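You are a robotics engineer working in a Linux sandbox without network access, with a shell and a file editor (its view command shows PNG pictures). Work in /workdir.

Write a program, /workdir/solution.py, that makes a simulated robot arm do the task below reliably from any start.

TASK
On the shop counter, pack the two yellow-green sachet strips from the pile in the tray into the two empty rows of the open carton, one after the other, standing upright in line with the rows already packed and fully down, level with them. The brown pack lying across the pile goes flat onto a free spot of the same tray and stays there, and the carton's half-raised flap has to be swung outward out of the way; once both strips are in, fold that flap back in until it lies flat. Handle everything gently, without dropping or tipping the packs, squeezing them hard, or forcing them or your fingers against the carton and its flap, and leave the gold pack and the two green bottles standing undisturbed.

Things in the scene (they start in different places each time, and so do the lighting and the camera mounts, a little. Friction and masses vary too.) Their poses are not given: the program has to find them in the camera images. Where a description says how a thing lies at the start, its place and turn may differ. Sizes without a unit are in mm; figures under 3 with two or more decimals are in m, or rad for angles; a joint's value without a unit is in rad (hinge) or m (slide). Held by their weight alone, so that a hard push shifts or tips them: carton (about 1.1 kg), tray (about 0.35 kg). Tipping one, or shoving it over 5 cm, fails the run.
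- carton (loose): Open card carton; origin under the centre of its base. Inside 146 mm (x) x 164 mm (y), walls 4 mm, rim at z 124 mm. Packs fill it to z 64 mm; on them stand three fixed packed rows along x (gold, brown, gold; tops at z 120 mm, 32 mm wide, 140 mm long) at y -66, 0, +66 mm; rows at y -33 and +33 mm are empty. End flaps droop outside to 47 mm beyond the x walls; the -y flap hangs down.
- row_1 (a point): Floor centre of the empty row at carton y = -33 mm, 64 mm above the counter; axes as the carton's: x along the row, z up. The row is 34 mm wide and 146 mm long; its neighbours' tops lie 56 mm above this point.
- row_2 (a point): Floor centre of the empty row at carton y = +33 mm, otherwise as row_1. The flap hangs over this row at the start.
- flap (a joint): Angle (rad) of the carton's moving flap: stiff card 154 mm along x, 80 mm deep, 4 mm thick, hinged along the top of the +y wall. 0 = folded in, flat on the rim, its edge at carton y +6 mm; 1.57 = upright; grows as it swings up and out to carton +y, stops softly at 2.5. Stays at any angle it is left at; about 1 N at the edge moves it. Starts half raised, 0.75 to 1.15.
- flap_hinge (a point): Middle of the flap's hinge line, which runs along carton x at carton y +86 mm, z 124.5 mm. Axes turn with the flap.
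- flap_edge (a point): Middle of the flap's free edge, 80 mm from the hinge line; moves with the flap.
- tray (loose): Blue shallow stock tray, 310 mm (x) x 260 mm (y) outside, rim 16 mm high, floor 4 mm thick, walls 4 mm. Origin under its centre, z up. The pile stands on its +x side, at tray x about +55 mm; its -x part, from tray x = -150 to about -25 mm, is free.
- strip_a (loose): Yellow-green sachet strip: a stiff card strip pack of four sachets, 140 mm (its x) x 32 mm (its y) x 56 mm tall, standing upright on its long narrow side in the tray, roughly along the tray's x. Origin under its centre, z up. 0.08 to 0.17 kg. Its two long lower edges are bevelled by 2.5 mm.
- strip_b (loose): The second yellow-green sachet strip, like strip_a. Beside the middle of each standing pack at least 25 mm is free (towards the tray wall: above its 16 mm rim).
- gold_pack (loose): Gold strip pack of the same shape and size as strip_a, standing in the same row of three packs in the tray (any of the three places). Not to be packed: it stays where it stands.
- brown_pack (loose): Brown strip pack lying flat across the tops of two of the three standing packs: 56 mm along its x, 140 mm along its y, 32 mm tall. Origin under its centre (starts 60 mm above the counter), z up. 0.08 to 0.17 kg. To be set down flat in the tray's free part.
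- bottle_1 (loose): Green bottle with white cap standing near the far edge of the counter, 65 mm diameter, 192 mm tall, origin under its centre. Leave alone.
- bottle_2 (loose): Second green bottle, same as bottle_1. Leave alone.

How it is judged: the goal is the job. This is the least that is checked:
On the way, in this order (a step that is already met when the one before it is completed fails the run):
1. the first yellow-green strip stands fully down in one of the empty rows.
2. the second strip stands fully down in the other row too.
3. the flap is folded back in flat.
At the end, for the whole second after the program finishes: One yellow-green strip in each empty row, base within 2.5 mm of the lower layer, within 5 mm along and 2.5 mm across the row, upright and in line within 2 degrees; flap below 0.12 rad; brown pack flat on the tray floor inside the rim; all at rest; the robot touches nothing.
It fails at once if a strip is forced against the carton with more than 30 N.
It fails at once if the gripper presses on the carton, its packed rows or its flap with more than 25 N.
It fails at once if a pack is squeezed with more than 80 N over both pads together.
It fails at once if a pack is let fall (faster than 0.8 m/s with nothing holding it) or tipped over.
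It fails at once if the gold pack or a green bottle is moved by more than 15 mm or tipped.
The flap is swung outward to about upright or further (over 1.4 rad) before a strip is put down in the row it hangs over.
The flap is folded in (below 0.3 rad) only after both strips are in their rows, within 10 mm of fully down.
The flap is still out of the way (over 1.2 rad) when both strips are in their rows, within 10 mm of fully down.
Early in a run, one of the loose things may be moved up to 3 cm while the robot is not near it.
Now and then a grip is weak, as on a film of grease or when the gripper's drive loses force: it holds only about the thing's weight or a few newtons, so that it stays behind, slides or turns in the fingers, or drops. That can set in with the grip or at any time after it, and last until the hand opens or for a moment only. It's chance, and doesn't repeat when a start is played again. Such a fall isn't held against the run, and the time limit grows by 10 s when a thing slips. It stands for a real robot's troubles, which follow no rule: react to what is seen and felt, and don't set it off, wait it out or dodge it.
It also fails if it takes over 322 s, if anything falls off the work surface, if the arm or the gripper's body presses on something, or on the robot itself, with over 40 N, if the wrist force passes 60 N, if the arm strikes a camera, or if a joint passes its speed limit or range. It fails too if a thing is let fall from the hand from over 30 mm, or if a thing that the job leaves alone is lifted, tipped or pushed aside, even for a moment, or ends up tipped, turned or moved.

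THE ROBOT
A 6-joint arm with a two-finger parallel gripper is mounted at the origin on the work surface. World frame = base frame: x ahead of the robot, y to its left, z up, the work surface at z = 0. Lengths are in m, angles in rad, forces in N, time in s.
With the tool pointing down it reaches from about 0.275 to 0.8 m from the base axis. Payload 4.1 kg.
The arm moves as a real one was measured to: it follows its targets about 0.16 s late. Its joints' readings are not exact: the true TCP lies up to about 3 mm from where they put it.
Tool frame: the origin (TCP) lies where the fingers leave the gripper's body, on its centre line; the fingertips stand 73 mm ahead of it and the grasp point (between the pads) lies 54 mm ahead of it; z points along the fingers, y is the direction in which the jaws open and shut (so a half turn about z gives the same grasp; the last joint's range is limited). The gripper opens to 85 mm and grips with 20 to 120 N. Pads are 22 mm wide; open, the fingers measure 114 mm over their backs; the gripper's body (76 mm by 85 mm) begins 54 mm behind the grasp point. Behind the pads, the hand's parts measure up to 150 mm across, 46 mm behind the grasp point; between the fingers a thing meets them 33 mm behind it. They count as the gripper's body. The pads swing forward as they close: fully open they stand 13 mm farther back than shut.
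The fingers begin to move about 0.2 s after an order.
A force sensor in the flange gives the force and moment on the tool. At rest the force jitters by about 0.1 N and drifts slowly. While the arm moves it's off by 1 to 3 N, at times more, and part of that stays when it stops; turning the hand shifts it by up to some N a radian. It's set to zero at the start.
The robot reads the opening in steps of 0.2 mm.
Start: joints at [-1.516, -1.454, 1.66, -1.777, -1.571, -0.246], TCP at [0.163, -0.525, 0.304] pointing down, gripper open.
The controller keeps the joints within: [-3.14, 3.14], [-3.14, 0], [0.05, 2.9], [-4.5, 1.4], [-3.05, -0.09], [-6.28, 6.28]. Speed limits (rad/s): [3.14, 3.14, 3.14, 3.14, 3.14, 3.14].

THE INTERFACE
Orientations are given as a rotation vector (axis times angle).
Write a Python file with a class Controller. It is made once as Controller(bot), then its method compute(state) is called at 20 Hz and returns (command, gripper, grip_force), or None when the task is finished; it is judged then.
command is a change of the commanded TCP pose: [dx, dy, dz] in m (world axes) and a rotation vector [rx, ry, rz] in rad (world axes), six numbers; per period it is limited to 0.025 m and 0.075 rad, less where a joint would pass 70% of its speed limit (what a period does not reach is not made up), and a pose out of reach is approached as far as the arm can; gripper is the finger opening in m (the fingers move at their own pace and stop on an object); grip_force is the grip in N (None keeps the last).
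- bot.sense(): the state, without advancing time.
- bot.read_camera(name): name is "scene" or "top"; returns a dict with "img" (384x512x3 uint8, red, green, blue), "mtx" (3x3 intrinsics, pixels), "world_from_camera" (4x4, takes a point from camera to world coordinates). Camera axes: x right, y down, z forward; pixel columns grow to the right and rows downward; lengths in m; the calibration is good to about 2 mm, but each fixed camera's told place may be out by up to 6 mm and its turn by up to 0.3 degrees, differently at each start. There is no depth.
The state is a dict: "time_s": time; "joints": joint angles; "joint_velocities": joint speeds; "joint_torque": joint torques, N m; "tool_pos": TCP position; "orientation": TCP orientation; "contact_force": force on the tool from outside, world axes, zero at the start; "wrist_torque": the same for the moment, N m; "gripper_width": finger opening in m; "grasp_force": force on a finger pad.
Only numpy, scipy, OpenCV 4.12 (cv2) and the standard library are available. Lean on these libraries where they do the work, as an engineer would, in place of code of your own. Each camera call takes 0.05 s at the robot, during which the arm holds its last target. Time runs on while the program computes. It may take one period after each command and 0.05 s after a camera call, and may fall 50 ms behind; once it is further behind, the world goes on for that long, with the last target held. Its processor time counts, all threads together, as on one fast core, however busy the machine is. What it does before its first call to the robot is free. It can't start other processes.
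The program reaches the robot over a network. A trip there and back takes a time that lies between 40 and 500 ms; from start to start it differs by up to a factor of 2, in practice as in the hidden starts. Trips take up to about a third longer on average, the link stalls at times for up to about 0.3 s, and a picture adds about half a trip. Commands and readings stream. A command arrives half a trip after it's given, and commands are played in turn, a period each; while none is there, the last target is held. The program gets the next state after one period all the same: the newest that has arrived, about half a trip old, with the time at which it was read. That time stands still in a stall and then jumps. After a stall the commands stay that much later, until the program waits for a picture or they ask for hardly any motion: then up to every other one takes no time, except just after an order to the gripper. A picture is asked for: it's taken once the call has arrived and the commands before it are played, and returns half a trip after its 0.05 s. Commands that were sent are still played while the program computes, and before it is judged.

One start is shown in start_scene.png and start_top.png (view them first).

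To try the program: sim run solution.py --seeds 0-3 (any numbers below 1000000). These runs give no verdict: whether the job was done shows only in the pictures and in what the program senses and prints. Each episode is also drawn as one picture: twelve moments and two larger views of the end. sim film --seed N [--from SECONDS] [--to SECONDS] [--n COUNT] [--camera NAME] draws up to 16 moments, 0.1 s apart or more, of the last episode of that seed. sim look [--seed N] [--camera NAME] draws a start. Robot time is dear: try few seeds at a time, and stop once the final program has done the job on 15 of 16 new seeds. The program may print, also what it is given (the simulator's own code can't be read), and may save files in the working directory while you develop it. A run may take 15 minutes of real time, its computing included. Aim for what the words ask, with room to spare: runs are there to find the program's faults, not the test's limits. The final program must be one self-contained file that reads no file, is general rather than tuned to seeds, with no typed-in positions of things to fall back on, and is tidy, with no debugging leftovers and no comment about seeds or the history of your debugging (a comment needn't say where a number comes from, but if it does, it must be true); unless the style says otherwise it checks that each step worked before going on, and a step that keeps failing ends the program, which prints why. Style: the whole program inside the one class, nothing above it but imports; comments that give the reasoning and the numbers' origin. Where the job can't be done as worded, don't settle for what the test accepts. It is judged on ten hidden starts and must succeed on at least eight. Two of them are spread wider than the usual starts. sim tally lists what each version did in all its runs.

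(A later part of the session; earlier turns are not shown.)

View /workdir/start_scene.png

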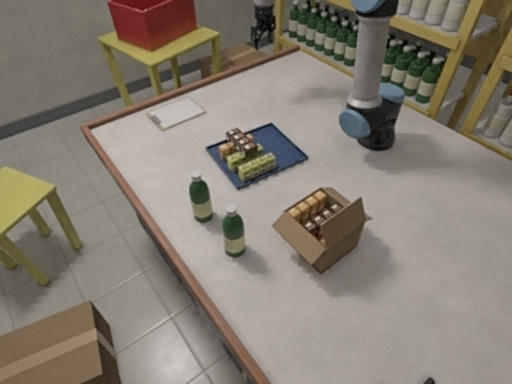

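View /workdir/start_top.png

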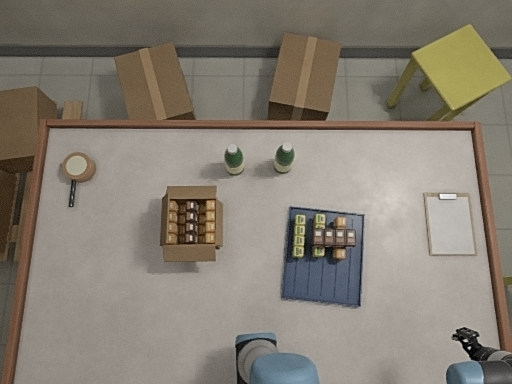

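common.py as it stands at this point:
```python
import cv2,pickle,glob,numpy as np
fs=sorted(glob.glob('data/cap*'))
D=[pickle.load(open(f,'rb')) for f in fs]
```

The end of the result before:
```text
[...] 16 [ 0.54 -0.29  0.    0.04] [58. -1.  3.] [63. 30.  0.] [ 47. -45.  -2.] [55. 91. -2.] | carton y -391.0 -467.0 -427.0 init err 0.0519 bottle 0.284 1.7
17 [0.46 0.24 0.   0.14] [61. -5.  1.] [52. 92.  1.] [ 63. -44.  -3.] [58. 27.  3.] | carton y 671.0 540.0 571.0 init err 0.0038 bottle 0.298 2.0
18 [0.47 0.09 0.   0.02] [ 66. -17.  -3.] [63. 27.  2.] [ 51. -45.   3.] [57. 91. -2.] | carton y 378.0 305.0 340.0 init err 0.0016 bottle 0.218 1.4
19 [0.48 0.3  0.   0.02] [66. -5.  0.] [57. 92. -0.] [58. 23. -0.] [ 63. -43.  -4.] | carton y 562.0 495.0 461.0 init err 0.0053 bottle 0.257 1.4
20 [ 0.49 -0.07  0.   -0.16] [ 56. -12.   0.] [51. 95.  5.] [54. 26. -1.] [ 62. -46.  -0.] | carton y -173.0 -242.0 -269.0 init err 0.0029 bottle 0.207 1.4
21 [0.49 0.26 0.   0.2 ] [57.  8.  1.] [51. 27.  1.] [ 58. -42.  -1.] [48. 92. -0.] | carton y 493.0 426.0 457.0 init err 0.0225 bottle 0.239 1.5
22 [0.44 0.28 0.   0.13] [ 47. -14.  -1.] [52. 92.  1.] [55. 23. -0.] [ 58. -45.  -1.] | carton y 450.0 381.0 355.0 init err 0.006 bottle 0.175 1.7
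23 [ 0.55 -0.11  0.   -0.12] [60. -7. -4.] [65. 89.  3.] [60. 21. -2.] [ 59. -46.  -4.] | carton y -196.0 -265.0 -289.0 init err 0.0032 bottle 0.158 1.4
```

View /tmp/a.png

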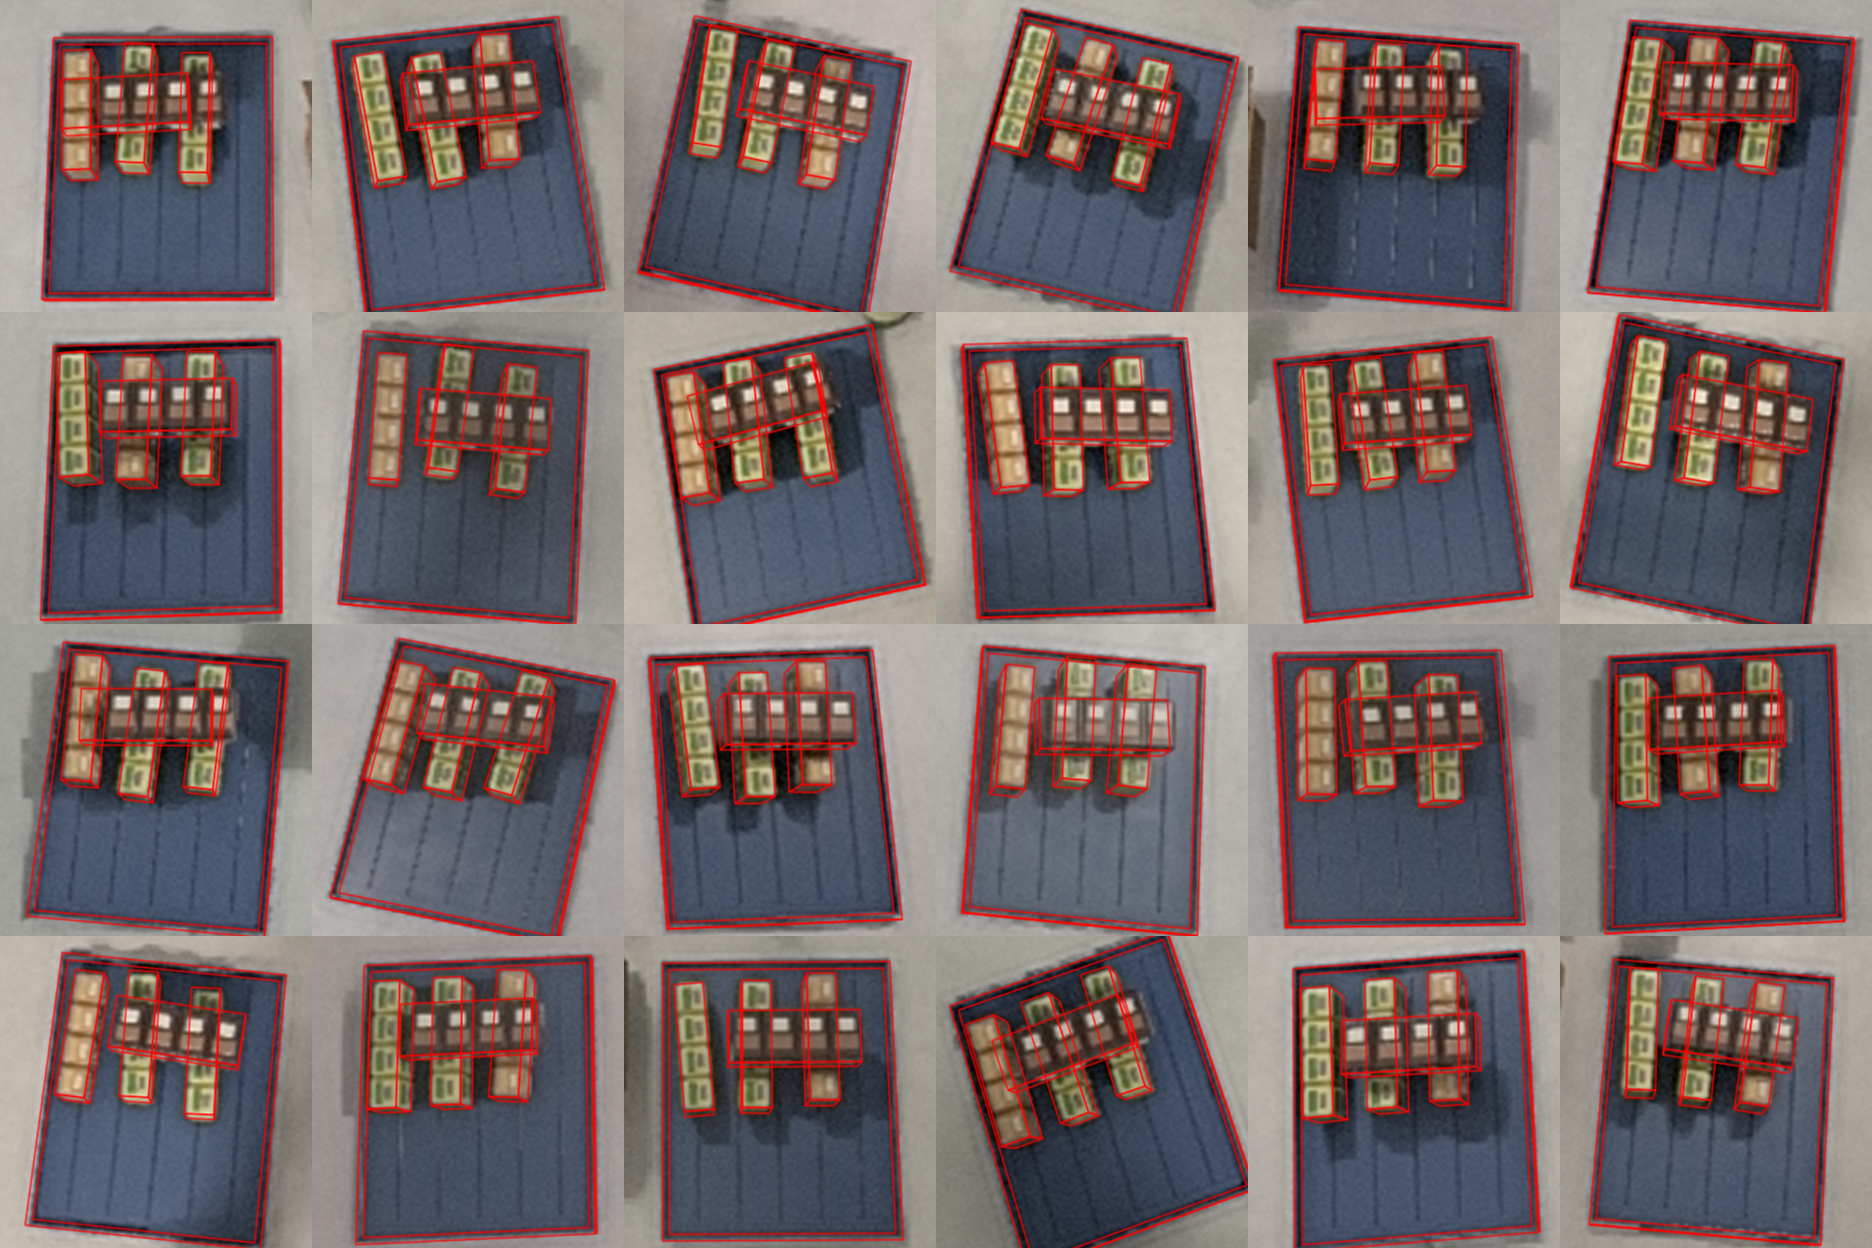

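```bash
cd /workdir; cat > solution.py <<'E'
import cv2
import numpy as np
from scipy import ndimage, optimize
from scipy.spatial.transform import Rotation


class Controller:
    """Packs two sachet strips into a carton and folds its flap in.

    Things are found by fitting box models to the pictures. The cameras are out by up to a
    centimetre while a row leaves 1 mm on either side, so the carton is then located by touch,
    which also corrects the cameras. Every action is a generator that yields once per period.

    A pose is (x, y, z, yaw) of a thing's origin. A fifth number is the flap's angle for the
    carton, and the pitch for a strip. Hand positions are those of the fingertips.
    """

    class Retry(Exception):
        """A step did not work: look again and repeat it."""

    class GiveUp(Exception):
        """The job cannot be finished."""

    # Sizes from the task, m.
    STRIP = np.array([0.140, 0.032, 0.056])
    BROWN = np.array([0.056, 0.140, 0.032])
    TRAY_FLOOR, PILE_TOP = 0.004, 0.060
    ROWS = (-0.033, 0.033)
    ROW_FLOOR, ROW_TOP, RIM, END_WALL = 0.064, 0.120, 0.124, 0.073
    HINGE, FLAP = np.array([0.0, 0.086, 0.1245]), 0.080
    HALF_PAD, FINGER = 0.011, 0.0145

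    PERIOD = 0.05
    GRIP = 30.0
    STRIP_BITE = 0.014
    BROWN_BITE = 0.018
    FLAP_OPEN = 2.05
    TRAVEL = 0.235
    TRIES = 4

    def __init__(self, bot):
        self.bot = bot
        self.state = bot.sense()
        self.target = np.array(self.state["tool_pos"], float)
        self.attitude = Rotation.from_rotvec(self.state["orientation"])
        self.opening = 0.0
        self.held = None
        self.things = {}
        self.bottles = []
        self.camera_shift = {"top": np.zeros(3), "scene": np.zeros(3)}
        self.tray_shift = np.zeros(3)
        self.height_error = 0.0
        self.filled = []
        self.steps = self.job()

    def compute(self, state):
        self.state = state
        position, attitude = self.target, self.attitude
        try:
            next(self.steps)
        except StopIteration:
            return None
        except self.GiveUp as reason:
            print(f"Giving up: {reason}")
            return None
        turn = (self.attitude * attitude.inv()).as_rotvec()
        return np.r_[self.target - position, turn], self.opening, self.GRIP

    # ------------------------------------------------------------------ the job

    def job(self):
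        self.first_look()
        yield from self.attempt(self.open_flap)
        yield from self.attempt(self.touch_carton)
        yield from self.attempt(self.move_brown)
        for _ in self.ROWS:
            yield from self.attempt(self.pack_strip)
        yield from self.attempt(self.close_flap)
        print("Done: both strips are packed and the flap is folded in.")

    def attempt(self, step):
        for _ in range(self.TRIES):
            try:
                yield from step()
                return
            except self.Retry as reason:
                print(f"{step.__name__} at {self.state['time_s']:.0f} s: {reason}")
                self.held = None
                yield from self.look()
        raise self.GiveUp(f"{step.__name__} failed {self.TRIES} times")

    def open_flap(self):
        yield from self.look(only_if_stale=True)
        carton = self.things["carton"]

        def arc(angle):
            edge = self.HINGE + self.FLAP * np.array([0, -np.cos(angle), np.sin(angle)])
            return self.place(carton, edge - [0, self.HALF_PAD, 0.016])

        first, last = max(0.45, carton[4] - 0.5), self.FLAP_OPEN - 0.12
        start = arc(first) - 0.012 * self.turn(carton[3])[:, 1]
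        self.opening = 0.0
        yield from self.travel(start, carton[3] - np.pi / 2)
        yield from self.move(start, 0.08)
        yield from self.settle()
        if self.state["grasp_force"] > 0.05:
            raise self.Retry("the fingers came down on the flap")
        yield from self.move(arc(first), 0.05)
        pushed = yield from self.sweep(arc, first, last)
        if not pushed:
            raise self.Retry("the flap was not felt")
        carton[4] = self.FLAP_OPEN
        yield from self.move(arc(last) - 0.010 * self.turn(carton[3])[:, 1], 0.06)
        yield from self.look()
        if self.things["carton"][4] < self.FLAP_OPEN - 0.15:
            raise self.Retry("the flap is not far enough out")

    def touch_carton(self):
        carton = self.things["carton"]
        along, across, up = self.turn(carton[3]).T
        self.opening = 0.0
        above = self.place(carton, [0, 0, self.ROW_TOP + 0.005])
        yield from self.travel(above, carton[3])
        yield from self.move(above, 0.12)
        top = yield from self.touch(-up, 0.011, 0.001)
        self.height_error += top[2] - self.ROW_TOP

        width = 0.054
        yield from self.move(self.place(carton, [0, 0, self.ROW_TOP + 0.002]), 0.05)
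        yield from self.set_fingers(width)
        yield from self.move(self.place(carton, [0, 0, self.ROW_TOP + 0.002]), 0.05)
        depth = self.ROW_TOP - 0.006
        if (yield from self.feel(-up, 0.008, 0.0015)) is not None:
            raise self.Retry("a finger landed on a packed row")
        yield from self.move(self.place(carton, [-0.048, 0, depth]), 0.06)
        wall = yield from self.touch(-along, 0.028, 0.0015)
        carton[:3] += along * ((wall - carton[:3]) @ along + self.END_WALL - self.HALF_PAD)
        yield from self.move(self.place(carton, [0, 0, depth]), 0.06)
        yield from self.set_fingers(0.050)
        side = yield from self.touch(across, 0.022, 0.0012)
        play = (self.state["gripper_width"] - self.STRIP[1]) / 2
        carton[:3] += across * ((side - carton[:3]) @ across - play)
        yield from self.move(self.place(carton, [0, 0, depth]), 0.05)

        yield from self.stand_back()
        self.align_cameras(carton[:3].copy())
        self.update(self.photograph("top"))

    def move_brown(self):
        tray, brown = self.things["tray"], self.things["brown"]
        if self.brown_is_down():
            return
        reach = self.BROWN[2] - self.BROWN_BITE
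        yaw = brown[3] - np.pi / 2
        grasp = brown[:3] + [0, 0, reach]
        yield from self.grasp(grasp, yaw, self.BROWN[0], 0.076, self.BROWN_BITE)

        spot = self.place(tray, [-0.098, 0, self.TRAY_FLOOR + reach])
        clear = grasp[2] + 0.016
        yield from self.move([*grasp[:2], clear], 0.05)
        yield from self.move([*spot[:2], clear], 0.12, tray[3] - np.pi / 2)
        yield from self.set_down(spot, self.BROWN[0] + 0.008)

        yield from self.look()
        if not self.brown_is_down():
            raise self.Retry("the brown pack is not flat in the free part of the tray")
        along = self.turn(tray[3])[:, 0]
        self.tray_shift = along * ((spot - self.things["brown"][:3]) @ along)

    def brown_is_down(self):
        brown = self.things["brown"]
        corners = self.local(self.things["tray"], self.place(brown, self.box_faces(self.BROWN)[0]))
        return brown[2] < self.PILE_TOP and (np.abs(corners[:, :2]) < [0.151, 0.126]).all() and corners[:, 0].max() < -0.025

    def pack_strip(self):
        carton = self.things["carton"]
        row = next(y for y in self.ROWS if y not in self.filled)
        name = min((n for n in self.things if n.startswith("strip")), key=lambda n: np.linalg.norm(self.things[n][:2] - carton[:2]))
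        strip = self.things[name]
        reach = self.STRIP[2] - self.STRIP_BITE
        low, high = self.room_beside(name)
        opening = (high - low - 2 * self.FINGER + self.STRIP[1]) / 2
        grasp = self.place(strip, [0, (low + high) / 4, reach]) + self.tray_shift
        yield from self.grasp(grasp, strip[3], self.STRIP[1], opening, self.STRIP_BITE)
        del self.things[name]

        hover = self.place(carton, [0, row, self.RIM + reach + 0.016])
        yield from self.carry(hover)
        yield from self.settle()
        self.inspect_held()
        yield from self.insert(row)
        yield from self.let_slide()
        yield from self.press_home(row)
        self.filled.append(row)
        yield from self.look()

    def room_beside(self, name):
        low, high = -0.053, 0.053
        for other, pose in self.things.items():
            if other != name and (other == "gold" or other.startswith("strip")):
                line = self.place(pose, np.linspace([-0.07, 0, 0], [0.07, 0, 0], 15))
                x, y, _ = self.local(self.things[name], line).T
                for side in y[np.abs(x) < 0.03]:
                    if side > 0:
                        high = min(high, side - self.STRIP[1] / 2)
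                    else:
                        low = max(low, side + self.STRIP[1] / 2)
        return low, high

    def carry(self, hover):
        carton = self.things["carton"]
        start = self.tip()
        behind_flap = self.local(carton, start)[1] > self.HINGE[1]
        height = hover[2] + (self.FLAP * np.sin(carton[4]) if behind_flap else 0)
        yield from self.move([*start[:2], height], 0.12)
        yield from self.move([*hover[:2], height], 0.2, carton[3])
        yield from self.move(hover, 0.1)

    def inspect_held(self):
        view = self.photograph("scene")
        tip = self.tip()
        hand = np.r_[tip, self.things["carton"][3]]
        for size, base in (([0.026, 0.066, 0.04], 0.0), ([0.045, 0.14, 0.15], 0.03)):
            view["free"] &= 1 - self.outline(view, self.place(hand, self.box_faces(size)) + [0, 0, base], 2)
        expected = np.r_[hand, 0.0] - [0, 0, self.STRIP[2] - self.STRIP_BITE, 0, 0]
        pose = self.fit([view], "held", expected, [0, 2, 4])
        return self.local(expected, pose[:3]), pose[4]

    def insert(self, row):
        carton = self.things["carton"]
        axes = self.turn(carton[3])
        reach = self.STRIP[2] - self.STRIP_BITE
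        for _ in range(5):
            yield from self.move([*self.tip()[:2], self.RIM + reach + 0.005], 0.04)
            contact = yield from self.feel(-axes[:, 2], 0.016, 0.0015)
            if contact is None:
                break
            force, moment = self.load @ axes
            moment += np.cross([0, 0, 0.27], force)
            if abs(moment[1]) > 0.035 * force[2] and contact[2] - reach > self.ROW_TOP + 0.001:
                step = axes[:, 0] * 0.003 * np.sign(moment[1])
            else:
                step = axes[:, 1] * 0.0012 * np.sign(force[1])
            yield from self.move(contact + [0, 0, 0.003], 0.03)
            yield from self.move(self.tip() + step, 0.03)
        else:
            raise self.GiveUp("the strip does not go into its row")
        yield from self.feel(-axes[:, 2], self.tip()[2] - self.ROW_TOP - 0.001, 0.005, limit=6.0)

    def let_slide(self):
        self.held = None
        width = self.state["gripper_width"]
        for self.opening in np.arange(width - 0.002, width + 0.003, 0.00005):
            yield
        yield from self.set_fingers(width + 0.005)

    def press_home(self, row):
        above = self.place(self.things["carton"], [0, row, self.ROW_TOP + 0.018])
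        yield from self.move(above, 0.08)
        yield from self.settle()
        yield from self.set_fingers(0.0)
        top = yield from self.touch([0, 0, -1], 0.025, 0.0015)
        if top[2] > self.ROW_TOP + 0.0015:
            raise self.GiveUp("the strip stays proud of its row")

    def close_flap(self):
        carton = self.things["carton"]

        def arc(angle):
            out, up = -np.cos(angle), np.sin(angle)
            corner = 0.064 * np.array([0, out, up]) + 0.003 * np.array([0, up, -out])
            return self.place(carton, self.HINGE + corner + [0, self.HALF_PAD + 0.016 * max(out, 0), 0])

        first = carton[4]
        start = arc(first) + 0.012 * self.turn(carton[3])[:, 1]
        self.opening = 0.0
        yield from self.travel(start, carton[3] - np.pi / 2)
        yield from self.move(start, 0.08)
        yield from self.move(arc(first), 0.04)
        pushed = yield from self.sweep(arc, first, 0.08)
        flat = yield from self.feel([0, 0, -1], 0.010, 0.001, limit=4.0, pads=False)
        if not pushed or flat is None:
            raise self.Retry("the flap was not felt")
        carton[4] = 0.0
        if flat[2] > self.HINGE[2] + 0.007:
            raise self.Retry("the flap does not lie flat")
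        yield from self.look()

    # ------------------------------------------------------------------ hand actions

    def grasp(self, point, yaw, size, opening, bite):
        self.opening = opening
        yield from self.travel(point, yaw)
        rise = self.finger_length(size) - self.finger_length(opening)
        yield from self.move(point + [0, 0, bite + 0.005], 0.15)
        if (yield from self.feel([0, 0, -1], bite + 0.005 - rise, 0.0025)) is not None:
            raise self.Retry("a finger touched something on its way down")
        yield from self.set_fingers(size - 0.012)
        if abs(self.state["gripper_width"] - size) > 0.004:
            yield from self.set_fingers(opening)
            raise self.Retry("the fingers did not close on the pack")
        self.held = size

    def set_down(self, point, opening):
        yield from self.move(point + [0, 0, 0.018], 0.08)
        yield from self.feel([0, 0, -1], 0.024, 0.002, limit=4.0)
        self.held = None
        yield from self.settle()
        yield from self.set_fingers(opening)

    def set_fingers(self, opening):
        self.opening = opening
        began, widths = self.state["time_s"], {}
        while self.state["time_s"] < began + 3.0:
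            yield
            widths[self.state["time_s"]] = self.state["gripper_width"]
            recent = list(widths.values())[-4:]
            if abs(recent[-1] - opening) < 0.0005:
                return
            if opening < recent[-1] and self.state["grasp_force"] > 5 and len(recent) == 4 and np.ptp(recent) < 0.0005:
                return

    def sweep(self, arc, first, last):
        for angle in np.linspace(first, last, int(abs(last - first) / 0.022) + 2):
            self.target = self.tcp(arc(angle))
            yield
        felt = False
        for _ in self.settle():
            felt |= self.state["grasp_force"] > 0.02
            yield
        return felt

    def touch(self, direction, distance, lead):
        contact = yield from self.feel(direction, distance, lead)
        if contact is None:
            raise self.Retry("nothing was felt where the camera showed the carton")
        return contact

    def feel(self, direction, distance, lead, limit=2.5, pads=True):
        direction = np.asarray(direction, float)
        yield from self.settle()
        readings = []
        for _ in range(4):
            readings.append(self.wrench())
            yield
        zero, start, gone = np.mean(readings, axis=0), self.target, 0.0
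        while True:
            readings = readings[-1:] + [self.wrench()]
            reached = (self.state["tool_pos"] - start) @ direction
            if pads and self.held is None and self.state["grasp_force"] > 0.05:
                break
            if np.linalg.norm(np.mean(readings, axis=0)[0] - zero[0]) > limit:
                break
            if reached > distance - 0.0003:
                return None
            self.check_grip()
            gone = np.clip(reached + lead, gone, min(distance, gone + lead / 6))
            self.target = start + gone * direction
            yield
        began, readings = self.state["time_s"], []
        while self.state["time_s"] < began + 0.7:
            readings.append(self.wrench())
            yield
        self.load = np.mean(readings[-4:], axis=0) - zero
        self.target = start + ((self.state["tool_pos"] - start) @ direction - 0.0001) * direction
        yield
        return self.tip()

    def wrench(self):
        return np.array([self.state["contact_force"], self.state["wrist_torque"]])

    def check_grip(self):
        if self.held is not None and self.state["gripper_width"] < self.held - 0.006:
            raise self.Retry("the pack slipped out of the fingers")

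    # ------------------------------------------------------------------ arm motion

    @staticmethod
    def finger_length(opening):
        return 0.016 + np.sqrt(0.057 ** 2 - (opening / 2 - 0.005) ** 2)

    def tip_offset(self):
        opening = self.opening if self.held is None else self.held
        return np.array([0, 0, self.finger_length(opening) + self.height_error])

    def tcp(self, tip):
        return tip + self.tip_offset()

    def tip(self):
        return self.target - self.tip_offset()

    def move(self, tip, speed, yaw=None, swing=False):
        start, end, attitude = self.target, self.tcp(np.asarray(tip, float)), self.attitude
        spin = np.zeros(3)
        if yaw is not None:
            spin = (Rotation.from_euler("xz", [np.pi, yaw]) * attitude.inv()).as_rotvec()
        length = np.linalg.norm(end - start)
        duration = max(1.5 * length / speed, 1.5 * np.linalg.norm(spin) / 1.2, np.sqrt(6 * length / 1.0))
        for t in np.linspace(0, 1, int(duration / self.PERIOD) + 2)[1:]:
            share = t * t * (3 - 2 * t)
            self.target = start + share * (end - start)
            if swing:
                radius = np.interp(share, [0, 1], [np.hypot(*start[:2]), np.hypot(*end[:2])])
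                self.target[:2] *= radius / np.hypot(*self.target[:2])
            self.attitude = Rotation.from_rotvec(share * spin) * attitude
            self.check_grip()
            yield

    def settle(self):
        began = self.state["time_s"]
        while np.linalg.norm(self.state["tool_pos"] - self.target) > 0.0002 and self.state["time_s"] < began + 2.0:
            self.check_grip()
            yield

    def travel(self, point, yaw):
        if self.tip()[2] < self.TRAVEL - 0.02:
            yield from self.move([*self.tip()[:2], self.TRAVEL], 0.2)
        yield from self.move([*point[:2], self.TRAVEL], 0.35, yaw, swing=True)

    def stand_back(self):
        yield from self.travel([0.17, np.copysign(0.29, self.target[1])], None)
        yield from self.settle()

    # ------------------------------------------------------------------ finding the things

    def first_look(self):
        top = self.photograph("top")
        self.update(top)
        self.align_cameras(None, top)

    def look(self, only_if_stale=False):
        yield from self.stand_back()
        self.update(self.photograph("top"))

    def align_cameras(self, felt, top=None):
        views = [top or self.photograph("top"), self.photograph("scene")]
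        carton = self.things["carton"]
        seen = []
        for view in views:
            pose = self.fit([view], "carton", carton, [0, 1, 3, 4])
            seen.append(self.fit([view], "carton", pose, [0, 1, 3, 4])[:3])
        carton[:3] = 0.6 * seen[0] + 0.4 * seen[1] if felt is None else felt
        for view, position in zip(views, seen):
            self.camera_shift[view["name"]] += carton[:3] - position

    def update(self, top):
        self.find_tray(top)
        self.find_packs(top)
        self.find_carton(top)

    def find_tray(self, top):
        guess, _ = self.blob(top, self.coloured(top, 200, 280, 0.06), 0.012, 3)
        self.things["tray"] = self.fit([top], "tray", guess, [0, 1, 3])

    def find_carton(self, top):
        tray = self.outline(top, self.faces("tray", self.things["tray"], self.eye(top)), 0)
        guess, centre = self.blob(top, self.coloured(top, 30, 78, 0.1) & (1 - tray), 0.11, 17)
        pose = self.things.get("carton", np.r_[guess, 0.95]).copy()
        drawn = np.any([self.outline(top, face, 0) for face in self.faces("carton", pose, self.eye(top))], axis=0)
        moved = centre - self.blob(top, drawn & (1 - tray) & top["free"], 0.11, 17)[1]
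        if np.linalg.norm(moved) > 0.005:
            pose[:2] += moved
        for _ in range(2):
            pose = self.fit([top], "carton", pose, [0, 1, 3, 4])
        self.things["carton"] = pose

    def find_packs(self, top):
        self.things = {n: p for n, p in self.things.items() if n in ("tray", "carton")}
        tray = self.things["tray"]
        on_tray = self.outline(top, self.place(tray, self.box_faces([0.30, 0.25, 0.06])), 0)
        green = self.coloured(top, 78, 118, 0.1)
        warm = self.coloured(top, 10, 75, 0.05) * on_tray
        yellow = top["colour"][..., 2]
        gold = warm * (yellow > 0.55 * np.percentile(yellow[(green | warm) * on_tray > 0], 95))
        aligned = tray[3] + np.arange(-0.4, 0.41, 0.05)

        score, xy = self.plan(top, 2.0 * (warm - gold) - 1, 0.06)
        x, y, yaw = self.search(score, xy, self.BROWN, aligned)
        z = self.PILE_TOP if self.local(tray, [x, y, 0])[0] > -0.03 else self.TRAY_FLOOR
        centre = self.unproject(top, self.project(top, np.array([x, y, 0.06])), z + 0.02)
        self.things["brown"] = np.array([*centre[:2], z, yaw])

        shown = 1 - self.outline(top, self.faces("brown", self.things["brown"], self.eye(top)), 1)
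        loose = [f"strip{i}" for i in range(2 - len(self.filled))]
        for names, own in ((loose, green * on_tray), (["gold"], gold)):
            score, xy = self.plan(top, (2.0 * own - 1) * shown, 0.04)
            for name in names:
                x, y, yaw = self.search(score, xy, self.STRIP, aligned)
                self.things[name] = np.array([x, y, self.TRAY_FLOOR, yaw])
                score[(np.abs((xy - (x, y)) @ self.turn(yaw)[:2, :2]) < (0.08, 0.034)).all(2)] = -1
        for name in 2 * (["brown", "gold"] + loose):
            self.things[name] = self.fit([top], name, self.things[name], [0, 1, 3])

    def find_bottles(self, top):
        plan, xy = self.plan(top, self.coloured(top, 118, 175, 0.08), 0.13)
        plan = cv2.GaussianBlur(plan, (0, 0), 5)
        self.bottles = []
        for _ in range(2):
            self.bottles.append(xy.reshape(-1, 2)[plan.argmax()])
            plan[np.linalg.norm(xy - self.bottles[-1], axis=2) < 0.055] = 0

    # ------------------------------------------------------------------ pictures

    CELL = 0.003

    def photograph(self, name):
        view = dict(self.bot.read_camera(name), name=name)
        rgb = view["img"].astype(np.float32)
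        grid = np.array(np.meshgrid(np.linspace(0.3, 0.8, 30), np.linspace(-0.6, 0.6, 50), 0.0)).reshape(3, -1).T
        u, v = np.clip(self.project(view, grid).astype(int), 0, [rgb.shape[1] - 1, rgb.shape[0] - 1]).T
        samples = rgb[v, u]
        rgb /= np.median(samples[samples.sum(1) > np.median(samples.sum(1))], axis=0)
        light = cv2.GaussianBlur(cv2.cvtColor(rgb, cv2.COLOR_RGB2GRAY), (0, 0), 1.6)
        red = cv2.GaussianBlur(rgb[..., 0] - rgb[..., 1], (0, 0), 0.6)
        yellow = cv2.GaussianBlur(rgb[..., :2].mean(2) - rgb[..., 2], (0, 0), 0.6)
        view["colour"] = np.dstack([0.2 * light, red, yellow])
        view["hue"] = np.degrees(np.arctan2(yellow, red)) % 360
        view["saturation"] = np.hypot(red, yellow) / (light + 0.1)
        view["free"] = np.ones(light.shape, np.uint8)
        if name == "top":
            self.find_bottles(view)
        ring = np.linspace(0, 2 * np.pi, 12)
        for x, y in self.bottles:
            points = [np.c_[x + r * np.cos(ring), y + r * np.sin(ring), np.full(12, z)]
                      for r, z in ((0.033, 0), (0.033, 0.13), (0.016, 0.192))]
            view["free"] &= 1 - self.outline(view, np.array(points), 4)
        return view

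    @staticmethod
    def coloured(view, low, high, saturation):
        return ((view["hue"] > low) & (view["hue"] < high) & (view["saturation"] > saturation)) * view["free"]

    def plan(self, view, image, z):
        x, y = np.meshgrid(np.arange(0.2, 0.92, self.CELL), np.arange(-0.65, 0.65, self.CELL))
        pixels = self.project(view, np.dstack([x, y, np.full_like(x, z)])).astype(np.float32)
        return cv2.remap(image.astype(np.float32), pixels, None, cv2.INTER_LINEAR), np.dstack([x, y])

    def blob(self, view, mask, z, narrowest):
        plan, xy = self.plan(view, mask, z)
        plan = cv2.morphologyEx((plan > 0.5).astype(np.uint8), cv2.MORPH_OPEN, np.ones((narrowest, narrowest)))
        labels, count = ndimage.label(plan)
        if count == 0:
            raise self.GiveUp("the tray or the carton cannot be seen")
        points = xy[labels == 1 + np.argmax(np.bincount(labels.ravel())[1:])]
        centre, (w, h), angle = cv2.minAreaRect(points.astype(np.float32))
        return np.array([*centre, 0, self.half_turn(np.radians(angle + 90 * (h > w)))]), points.mean(0)

    def search(self, score, xy, size, yaws):
        found = []
        n = int(np.hypot(*size[:2]) / self.CELL / 2) + 1
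        for yaw in yaws:
            kernel = np.zeros((2 * n + 1, 2 * n + 1), np.float32)
            box = cv2.boxPoints(((n, n), tuple(size[:2] / self.CELL), np.degrees(yaw)))
            cv2.fillConvexPoly(kernel, np.round(box * 16).astype(np.int32), 1, shift=4)
            _, value, _, (i, j) = cv2.minMaxLoc(cv2.filter2D(score, -1, kernel / kernel.sum()))
            found.append((value, *xy[j, i], yaw))
        return max(found)[1:]

    def outline(self, view, points, margin):
        mask = np.zeros_like(view["free"])
        hull = cv2.convexHull(np.round(self.project(view, points.reshape(-1, 3))).astype(np.int32))
        cv2.fillConvexPoly(mask, hull, 1)
        cv2.polylines(mask, [hull], True, 1, 2 * margin + 1)
        return mask

    # ------------------------------------------------------------------ model fitting

    def fit(self, views, name, pose, free):
        areas = []
        for view in views:
            mask = self.outline(view, self.faces(name, pose, self.eye(view)), 6) & view["free"]
            u, v, w, h = cv2.boundingRect(mask)
            used = mask[v:v + h, u:u + w] > 0
            areas.append((view, (u, v, w, h), used, view["colour"][v:v + h, u:u + w][used]))
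        units = np.diag([0.001, 0.001, 0.001, 0.01, 0.02][:len(pose)])
        units[:3, :3] = units[:3, :3] @ self.turn(pose[3]).T
        units = units[free]

        def misfit(steps):
            errors = []
            for view, window, used, seen in areas:
                shares = self.render(view, {**self.things, name: pose + (steps - 50) @ units}, window)[:, used].astype(float)
                colours = np.linalg.solve(shares @ shares.T + 0.01 * np.eye(len(shares)), shares @ seen)
                errors.append((shares.T @ colours - seen).ravel())
            return np.concatenate(errors)

        result = optimize.least_squares(misfit, np.full(len(free), 50.0), diff_step=0.004, loss="cauchy",
                                        f_scale=0.01, max_nfev=12, xtol=1e-3, ftol=1e-4)
        return pose + (result.x - 50) @ units

    def render(self, view, things, window):
        eye = self.eye(view)
        u, v, width, height = window

        def depth(name):
            layer = 2 if name == "tray" else 0 if things[name][2] > 0.03 else 1
            return layer, np.linalg.norm(things[name][:2] - eye[:2])

        quads = np.concatenate([self.faces(name, things[name], eye) for name in sorted(things, key=depth)])
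        corners = (self.project(view, quads) - [u, v]).astype(np.float32)
        sides = np.roll(corners, -1, 1) - corners
        inward = sides[..., ::-1] * np.float32([1, -1]) / (np.linalg.norm(sides, axis=2, keepdims=True) + 1e-9)
        offsets = 0.5 - (inward * corners).sum(2)
        lows = np.maximum(np.floor(corners.min(1)).astype(int) - 1, 0)
        highs = np.minimum(np.ceil(corners.max(1)).astype(int) + 2, [width, height])
        uncovered, layers = np.ones((height, width), np.float32), []
        for normals, offset, (u0, v0), (u1, v1) in zip(inward, offsets, lows, highs):
            if u0 < u1 and v0 < v1:
                columns = normals[:, :1] * np.arange(u0, u1, dtype=np.float32)
                lines = normals[:, 1:] * np.arange(v0, v1, dtype=np.float32) + offset[:, None]
                inside = np.clip(columns[:, None, :] + lines[:, :, None], 0, 1).sum(0) - 3
                layers.append(np.zeros_like(uncovered))
                layers[-1][v0:v1, u0:u1] = np.clip(inside, 0, uncovered[v0:v1, u0:u1])
                uncovered -= layers[-1]
        return np.array([cv2.GaussianBlur(layer, (11, 11), 1.75) for layer in layers + [uncovered]])

    def faces(self, name, pose, eye):
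        if name == "tray":
            quads = [self.plate(-0.148, 0.148, -0.123, 0.123, 0.012), *self.box_faces([0.310, 0.260, 0.016])]
        elif name == "carton":
            quads = self.carton_faces(pose[4], self.local(pose, eye)[1])
        else:
            size = self.BROWN if name == "brown" else self.STRIP
            quads = self.box_faces(size)
            if len(pose) > 4:
                top = [0, 0, size[2]]
                quads = (quads - top) @ Rotation.from_rotvec([0, pose[4], 0]).as_matrix().T + top
        quads = self.place(pose, quads)
        normals = np.cross(quads[:, 1] - quads[:, 0], quads[:, 2] - quads[:, 1])
        return quads[(normals * (eye - quads[:, 0])).sum(1) > 0]

    def carton_faces(self, angle, eye_y):
        cos, sin = np.cos(angle), np.sin(angle)
        section = [self.HINGE[1:] + [t * sin - r * cos, t * cos + r * sin]
                   for r, t in ((0, 0.003), (self.FLAP, 0.003), (self.FLAP, 0.001), (0, 0.001))]
        flap = [[(0.077, *a), (-0.077, *a), (-0.077, *b), (0.077, *b)] for a, b in zip(section, section[1:])]
        rim = [self.plate(*r, self.RIM) for r in ((0.073, 0.077, -0.086, 0.086), (-0.077, -0.073, -0.086, 0.086),
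                                                  (-0.073, 0.073, 0.082, 0.086), (-0.073, 0.073, -0.086, -0.082))]
        hanging = [[(s * 0.077, -s * 0.082, 0.121), (s * 0.123, -s * 0.082, 0.095),
                    (s * 0.123, s * 0.082, 0.095), (s * 0.077, s * 0.082, 0.121)] for s in (1, -1)]
        hanging.append([(-0.075, -0.086, 0.124), (-0.075, -0.102, 0.069), (0.075, -0.102, 0.069), (0.075, -0.086, 0.124)])
        walls = self.box_faces([0.154, 0.172, self.RIM])[1:]
        rows = [self.box_faces(self.STRIP) + [0, y, self.ROW_FLOOR]
                for y in sorted([-0.066, 0, 0.066] + self.filled, key=lambda y: abs(y - eye_y))]
        lining = self.box_faces([0.146, 0.164, self.RIM - self.ROW_FLOOR])[1:, ::-1] + [0, 0, self.ROW_FLOOR]
        floor = [self.plate(-0.073, 0.073, -0.082, 0.082, self.ROW_FLOOR)]
        return np.concatenate([flap, rim, hanging, walls, *rows, lining, floor, np.array(hanging)[:, ::-1]])

    @staticmethod
    def box_faces(size):
        x, y, z = size[0] / 2, size[1] / 2, size[2]
        ring = [(x, y), (-x, y), (-x, -y), (x, -y)]
        sides = [[(*a, 0), (*b, 0), (*b, z), (*a, z)] for a, b in zip(ring, ring[1:] + ring[:1])]
        return np.array([[(*a, z) for a in ring]] + sides)

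    @staticmethod
    def plate(x0, x1, y0, y1, z):
        return [(x1, y1, z), (x0, y1, z), (x0, y0, z), (x1, y0, z)]

    # ------------------------------------------------------------------ geometry

    @staticmethod
    def turn(yaw):
        return np.array([[np.cos(yaw), -np.sin(yaw), 0], [np.sin(yaw), np.cos(yaw), 0], [0, 0, 1]])

    @staticmethod
    def half_turn(yaw):
        return (yaw + np.pi / 2) % np.pi - np.pi / 2

    def place(self, pose, points):
        return np.asarray(points, float) @ self.turn(pose[3]).T + pose[:3]

    def local(self, pose, points):
        return (np.asarray(points, float) - pose[:3]) @ self.turn(pose[3])

    def eye(self, view):
        return view["world_from_camera"][:3, 3] + self.camera_shift[view["name"]]

    def project(self, view, points):
        rays = (points - self.eye(view)) @ view["world_from_camera"][:3, :3] @ view["mtx"].T
        return rays[..., :2] / rays[..., 2:]

    def unproject(self, view, pixel, z):
        ray = view["world_from_camera"][:3, :3] @ np.linalg.solve(view["mtx"], [*pixel, 1])
        return self.eye(view) + ray * (z - self.eye(view)[2]) / ray[2]
E
cat > devtail.py <<'E'


import pickle, time, traceback
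np.set_printoptions(precision=4, suppress=True, linewidth=160)
_C = Controller
class _Bot:
    def __init__(s, bot, c): s.b = bot; s.c = c
    def sense(s): return s.b.sense()
    def read_camera(s, n):
        r = s.b.read_camera(n); c = s.c
        c.shots.append(dict(name=n, shot=r, t=c.state['time_s'], tag=c.tag(), things={k: v.copy() for k, v in c.things.items()}, shift={k: v.copy() for k, v in c.camera_shift.items()}, tip=c.tip(), filled=list(c.filled), bottles=list(c.bottles)))
        return r
class Controller(_C):
    def __init__(s, bot):
        s.log = []; s.shots = []; s.stack = []; s.id = str(time.time_ns())[-12:-3]
        super().__init__(_Bot(bot, s)); print('id', s.id)
    def tag(s): return s.stack[-1] if s.stack else ''
    def p(s, *a): print('%.1f' % s.state['time_s'], *a)
    def compute(s, st):
        try: r = super().compute(st)
        except Exception: traceback.print_exc(); print(traceback.format_exc()); r = None
        s.log.append(dict(st, target=s.target.copy(), tag=s.tag(), grip=s.opening))
        if r is None or len(s.log) % 1000 == 0: pickle.dump((s.log, s.shots), open('data/exp_%s.pkl' % s.id, 'wb'))
        return r
    def feel(s, d, dist, lead, **k):
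        r = yield from super().feel(d, dist, lead, **k)
        if r is not None: s.p(' ', s.tag(), 'contact', s.local(s.things['carton'], r) * 1e3, 'F', s.load[0].round(1), 'M', s.load[1].round(2))
        return r
    def update(s, *a):
        super().update(*a); s.p('look', 'carton', s.things['carton'], 'brown', s.local(s.things['tray'], s.things['brown'][:3]).round(3), 'shift', s.camera_shift['top'][:2] * 1e3, s.camera_shift['scene'][:2] * 1e3, s.tray_shift[:2] * 1e3)
    def inspect_held(s, *a):
        r = super().inspect_held(*a); s.p('  held', r, 'w', s.state['gripper_width'], 'gf', s.state['grasp_force']); return r
def _wrap(n):
    f = getattr(Controller, n)
    def g(s, *a, **k):
        s.stack.append(n)
        try: return (yield from f(s, *a, **k))
        finally: s.stack.pop()
    g.__name__ = n
    setattr(Controller, n, g)
for _n in 'open_flap touch_carton move_brown pack_strip close_flap grasp set_down carry insert let_slide press_home stand_back'.split():
    if hasattr(_C, _n): _wrap(_n)
E
cat > t6.py <<'E'
from common import *
import time,importlib,solution
np.set_printoptions(precision=4,suppress=True,linewidth=150)
def overlay(V,view,names,k=5,half=(70,60)):
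    im=cv2.resize(view['img'][...,::-1],None,fx=k,fy=k,interpolation=cv2.INTER_CUBIC)
    for n in names:
        for q in V.project(view,V.faces(n,V.things[n],V.eye(view))):
            cv2.polylines(im,[np.round(((q+.5)*k-.5)*16).astype(np.int32)],True,(0,0,255),1,cv2.LINE_AA,4)
    c=(V.project(view,V.things[names[0]][:3]+[0,0,.05])*k).astype(int)
    return cv2.getRectSubPix(im,(half[0]*2*k,half[1]*2*k),tuple(map(float,c)))
class B:
    def __init__(s,d): s.d=d
    def sense(s): return D[0]['st']
    def read_camera(s,n): return s.d[n+'0']
if __name__=='__main__':
  ims=[]
  for i,d in enumerate(D):
    t=time.process_time()
    V=solution.Controller(B(d)); top=V.photograph('top'); V.update(top)
    T=V.things['tray']
    print(i,V.things['carton'],V.local(T,V.things['brown'][:3]),np.degrees(V.things['brown'][3]-T[3]).round(1),round(time.process_time()-t,1))
    ims.append(overlay(V,top,[n for n in V.things if n!='carton'],3,(52,52)))
  cv2.imwrite('/tmp/a.png',np.vstack([np.hstack(ims[i*6:i*6+6]) for i in range(4)]))
E
OMP_NUM_THREADS=1 python3 t6.py
```

View /tmp/a.png

```text
0 [ 0.583  -0.1276  0.      0.1759  0.9313] [ 0.0539 -0.0006  0.06  ] 2.0 1.1
1 [ 0.5546  0.2786  0.     -0.1967  0.8935] [ 0.0633 -0.008   0.06  ] -1.1 1.0
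2 [ 0.5802  0.1642  0.     -0.1657  0.9184] [ 0.0626 -0.0114  0.06  ] 0.3 0.9
3 [ 0.5834 -0.2568  0.      0.0356  0.9135] [ 0.053  -0.0043  0.06  ] 1.1 1.0
4 [ 0.5656  0.1175  0.     -0.1685  0.9954] [ 0.069  -0.0068  0.06  ] 3.0 1.0
5 [ 0.5318 -0.2686  0.     -0.091   0.9068] [ 0.0676 -0.0103  0.06  ] 3.0 1.0
6 [ 0.629  -0.1483  0.     -0.1027  1.0129] [ 0.0586 -0.0181  0.06  ] -1.2 1.0
7 [ 0.5084  0.2679  0.     -0.0513  0.9904] [ 0.0485 -0.0084  0.06  ] 0.7 0.9
8 [ 0.4717 -0.0738  0.      0.1063  0.8743] [ 0.0687 -0.0053  0.06  ] 3.3 1.2
9 [0.6681 0.1978 0.     0.1161 0.9578] [ 0.0557 -0.0114  0.06  ] -2.2 1.2
10 [ 0.509   0.1714  0.     -0.1433  0.8985] [ 0.0538 -0.0042  0.06  ] -1.9 1.2
11 [ 0.5325  0.2915  0.     -0.1868  0.9093] [ 0.0598 -0.0099  0.06  ] 0.7 1.2
12 [ 0.6444 -0.1537  0.     -0.129   0.7963] [ 0.0667 -0.0039  0.06  ] 3.5 1.3
13 [ 0.4521 -0.1484  0.     -0.0973  0.9343] [ 0.0665 -0.0141  0.06  ] 4.7 1.3
14 [ 0.5327  0.1843  0.     -0.1298  0.8745] [ 0.0602 -0.0057  0.06  ] -1.9 1.4
15 [ 0.4786  0.2443  0.     -0.1813  0.9107] [ 0.0557 -0.0036  0.06  ] 5.0 1.2
16 [ 0.4648  0.1385  0.     -0.0491  0.9125] [ 0.0594 -0.0075  0.06  ] 3.2 1.3
17 [ 0.5911 -0.3464  0.     -0.0599  0.6152] [ 0.0605 -0.0061  0.06  ] -0.2 1.4
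18 [ 0.5105 -0.2564  0.     -0.163   0.9544] [ 0.0665 -0.0165  0.06  ] -3.0 1.0
19 [ 0.5653 -0.1813  0.     -0.1694  0.935 ] [ 0.0652 -0.0054  0.06  ] 0.3 1.0
20 [ 0.6079  0.1825  0.     -0.1674  0.947 ] [ 0.055  -0.0128  0.06  ] -0.4 1.0
21 [ 0.5331 -0.1939  0.      0.0163  1.0209] [ 0.0591 -0.0057  0.06  ] 1.7 1.0
22 [ 0.6042 -0.0618  0.      0.0582  1.098 ] [ 0.0458 -0.0132  0.06  ] -1.6 1.1
23 [ 0.646   0.1711  0.     -0.1655  0.9981] [ 0.0597 -0.0075  0.06  ] -3.9 1.3
```

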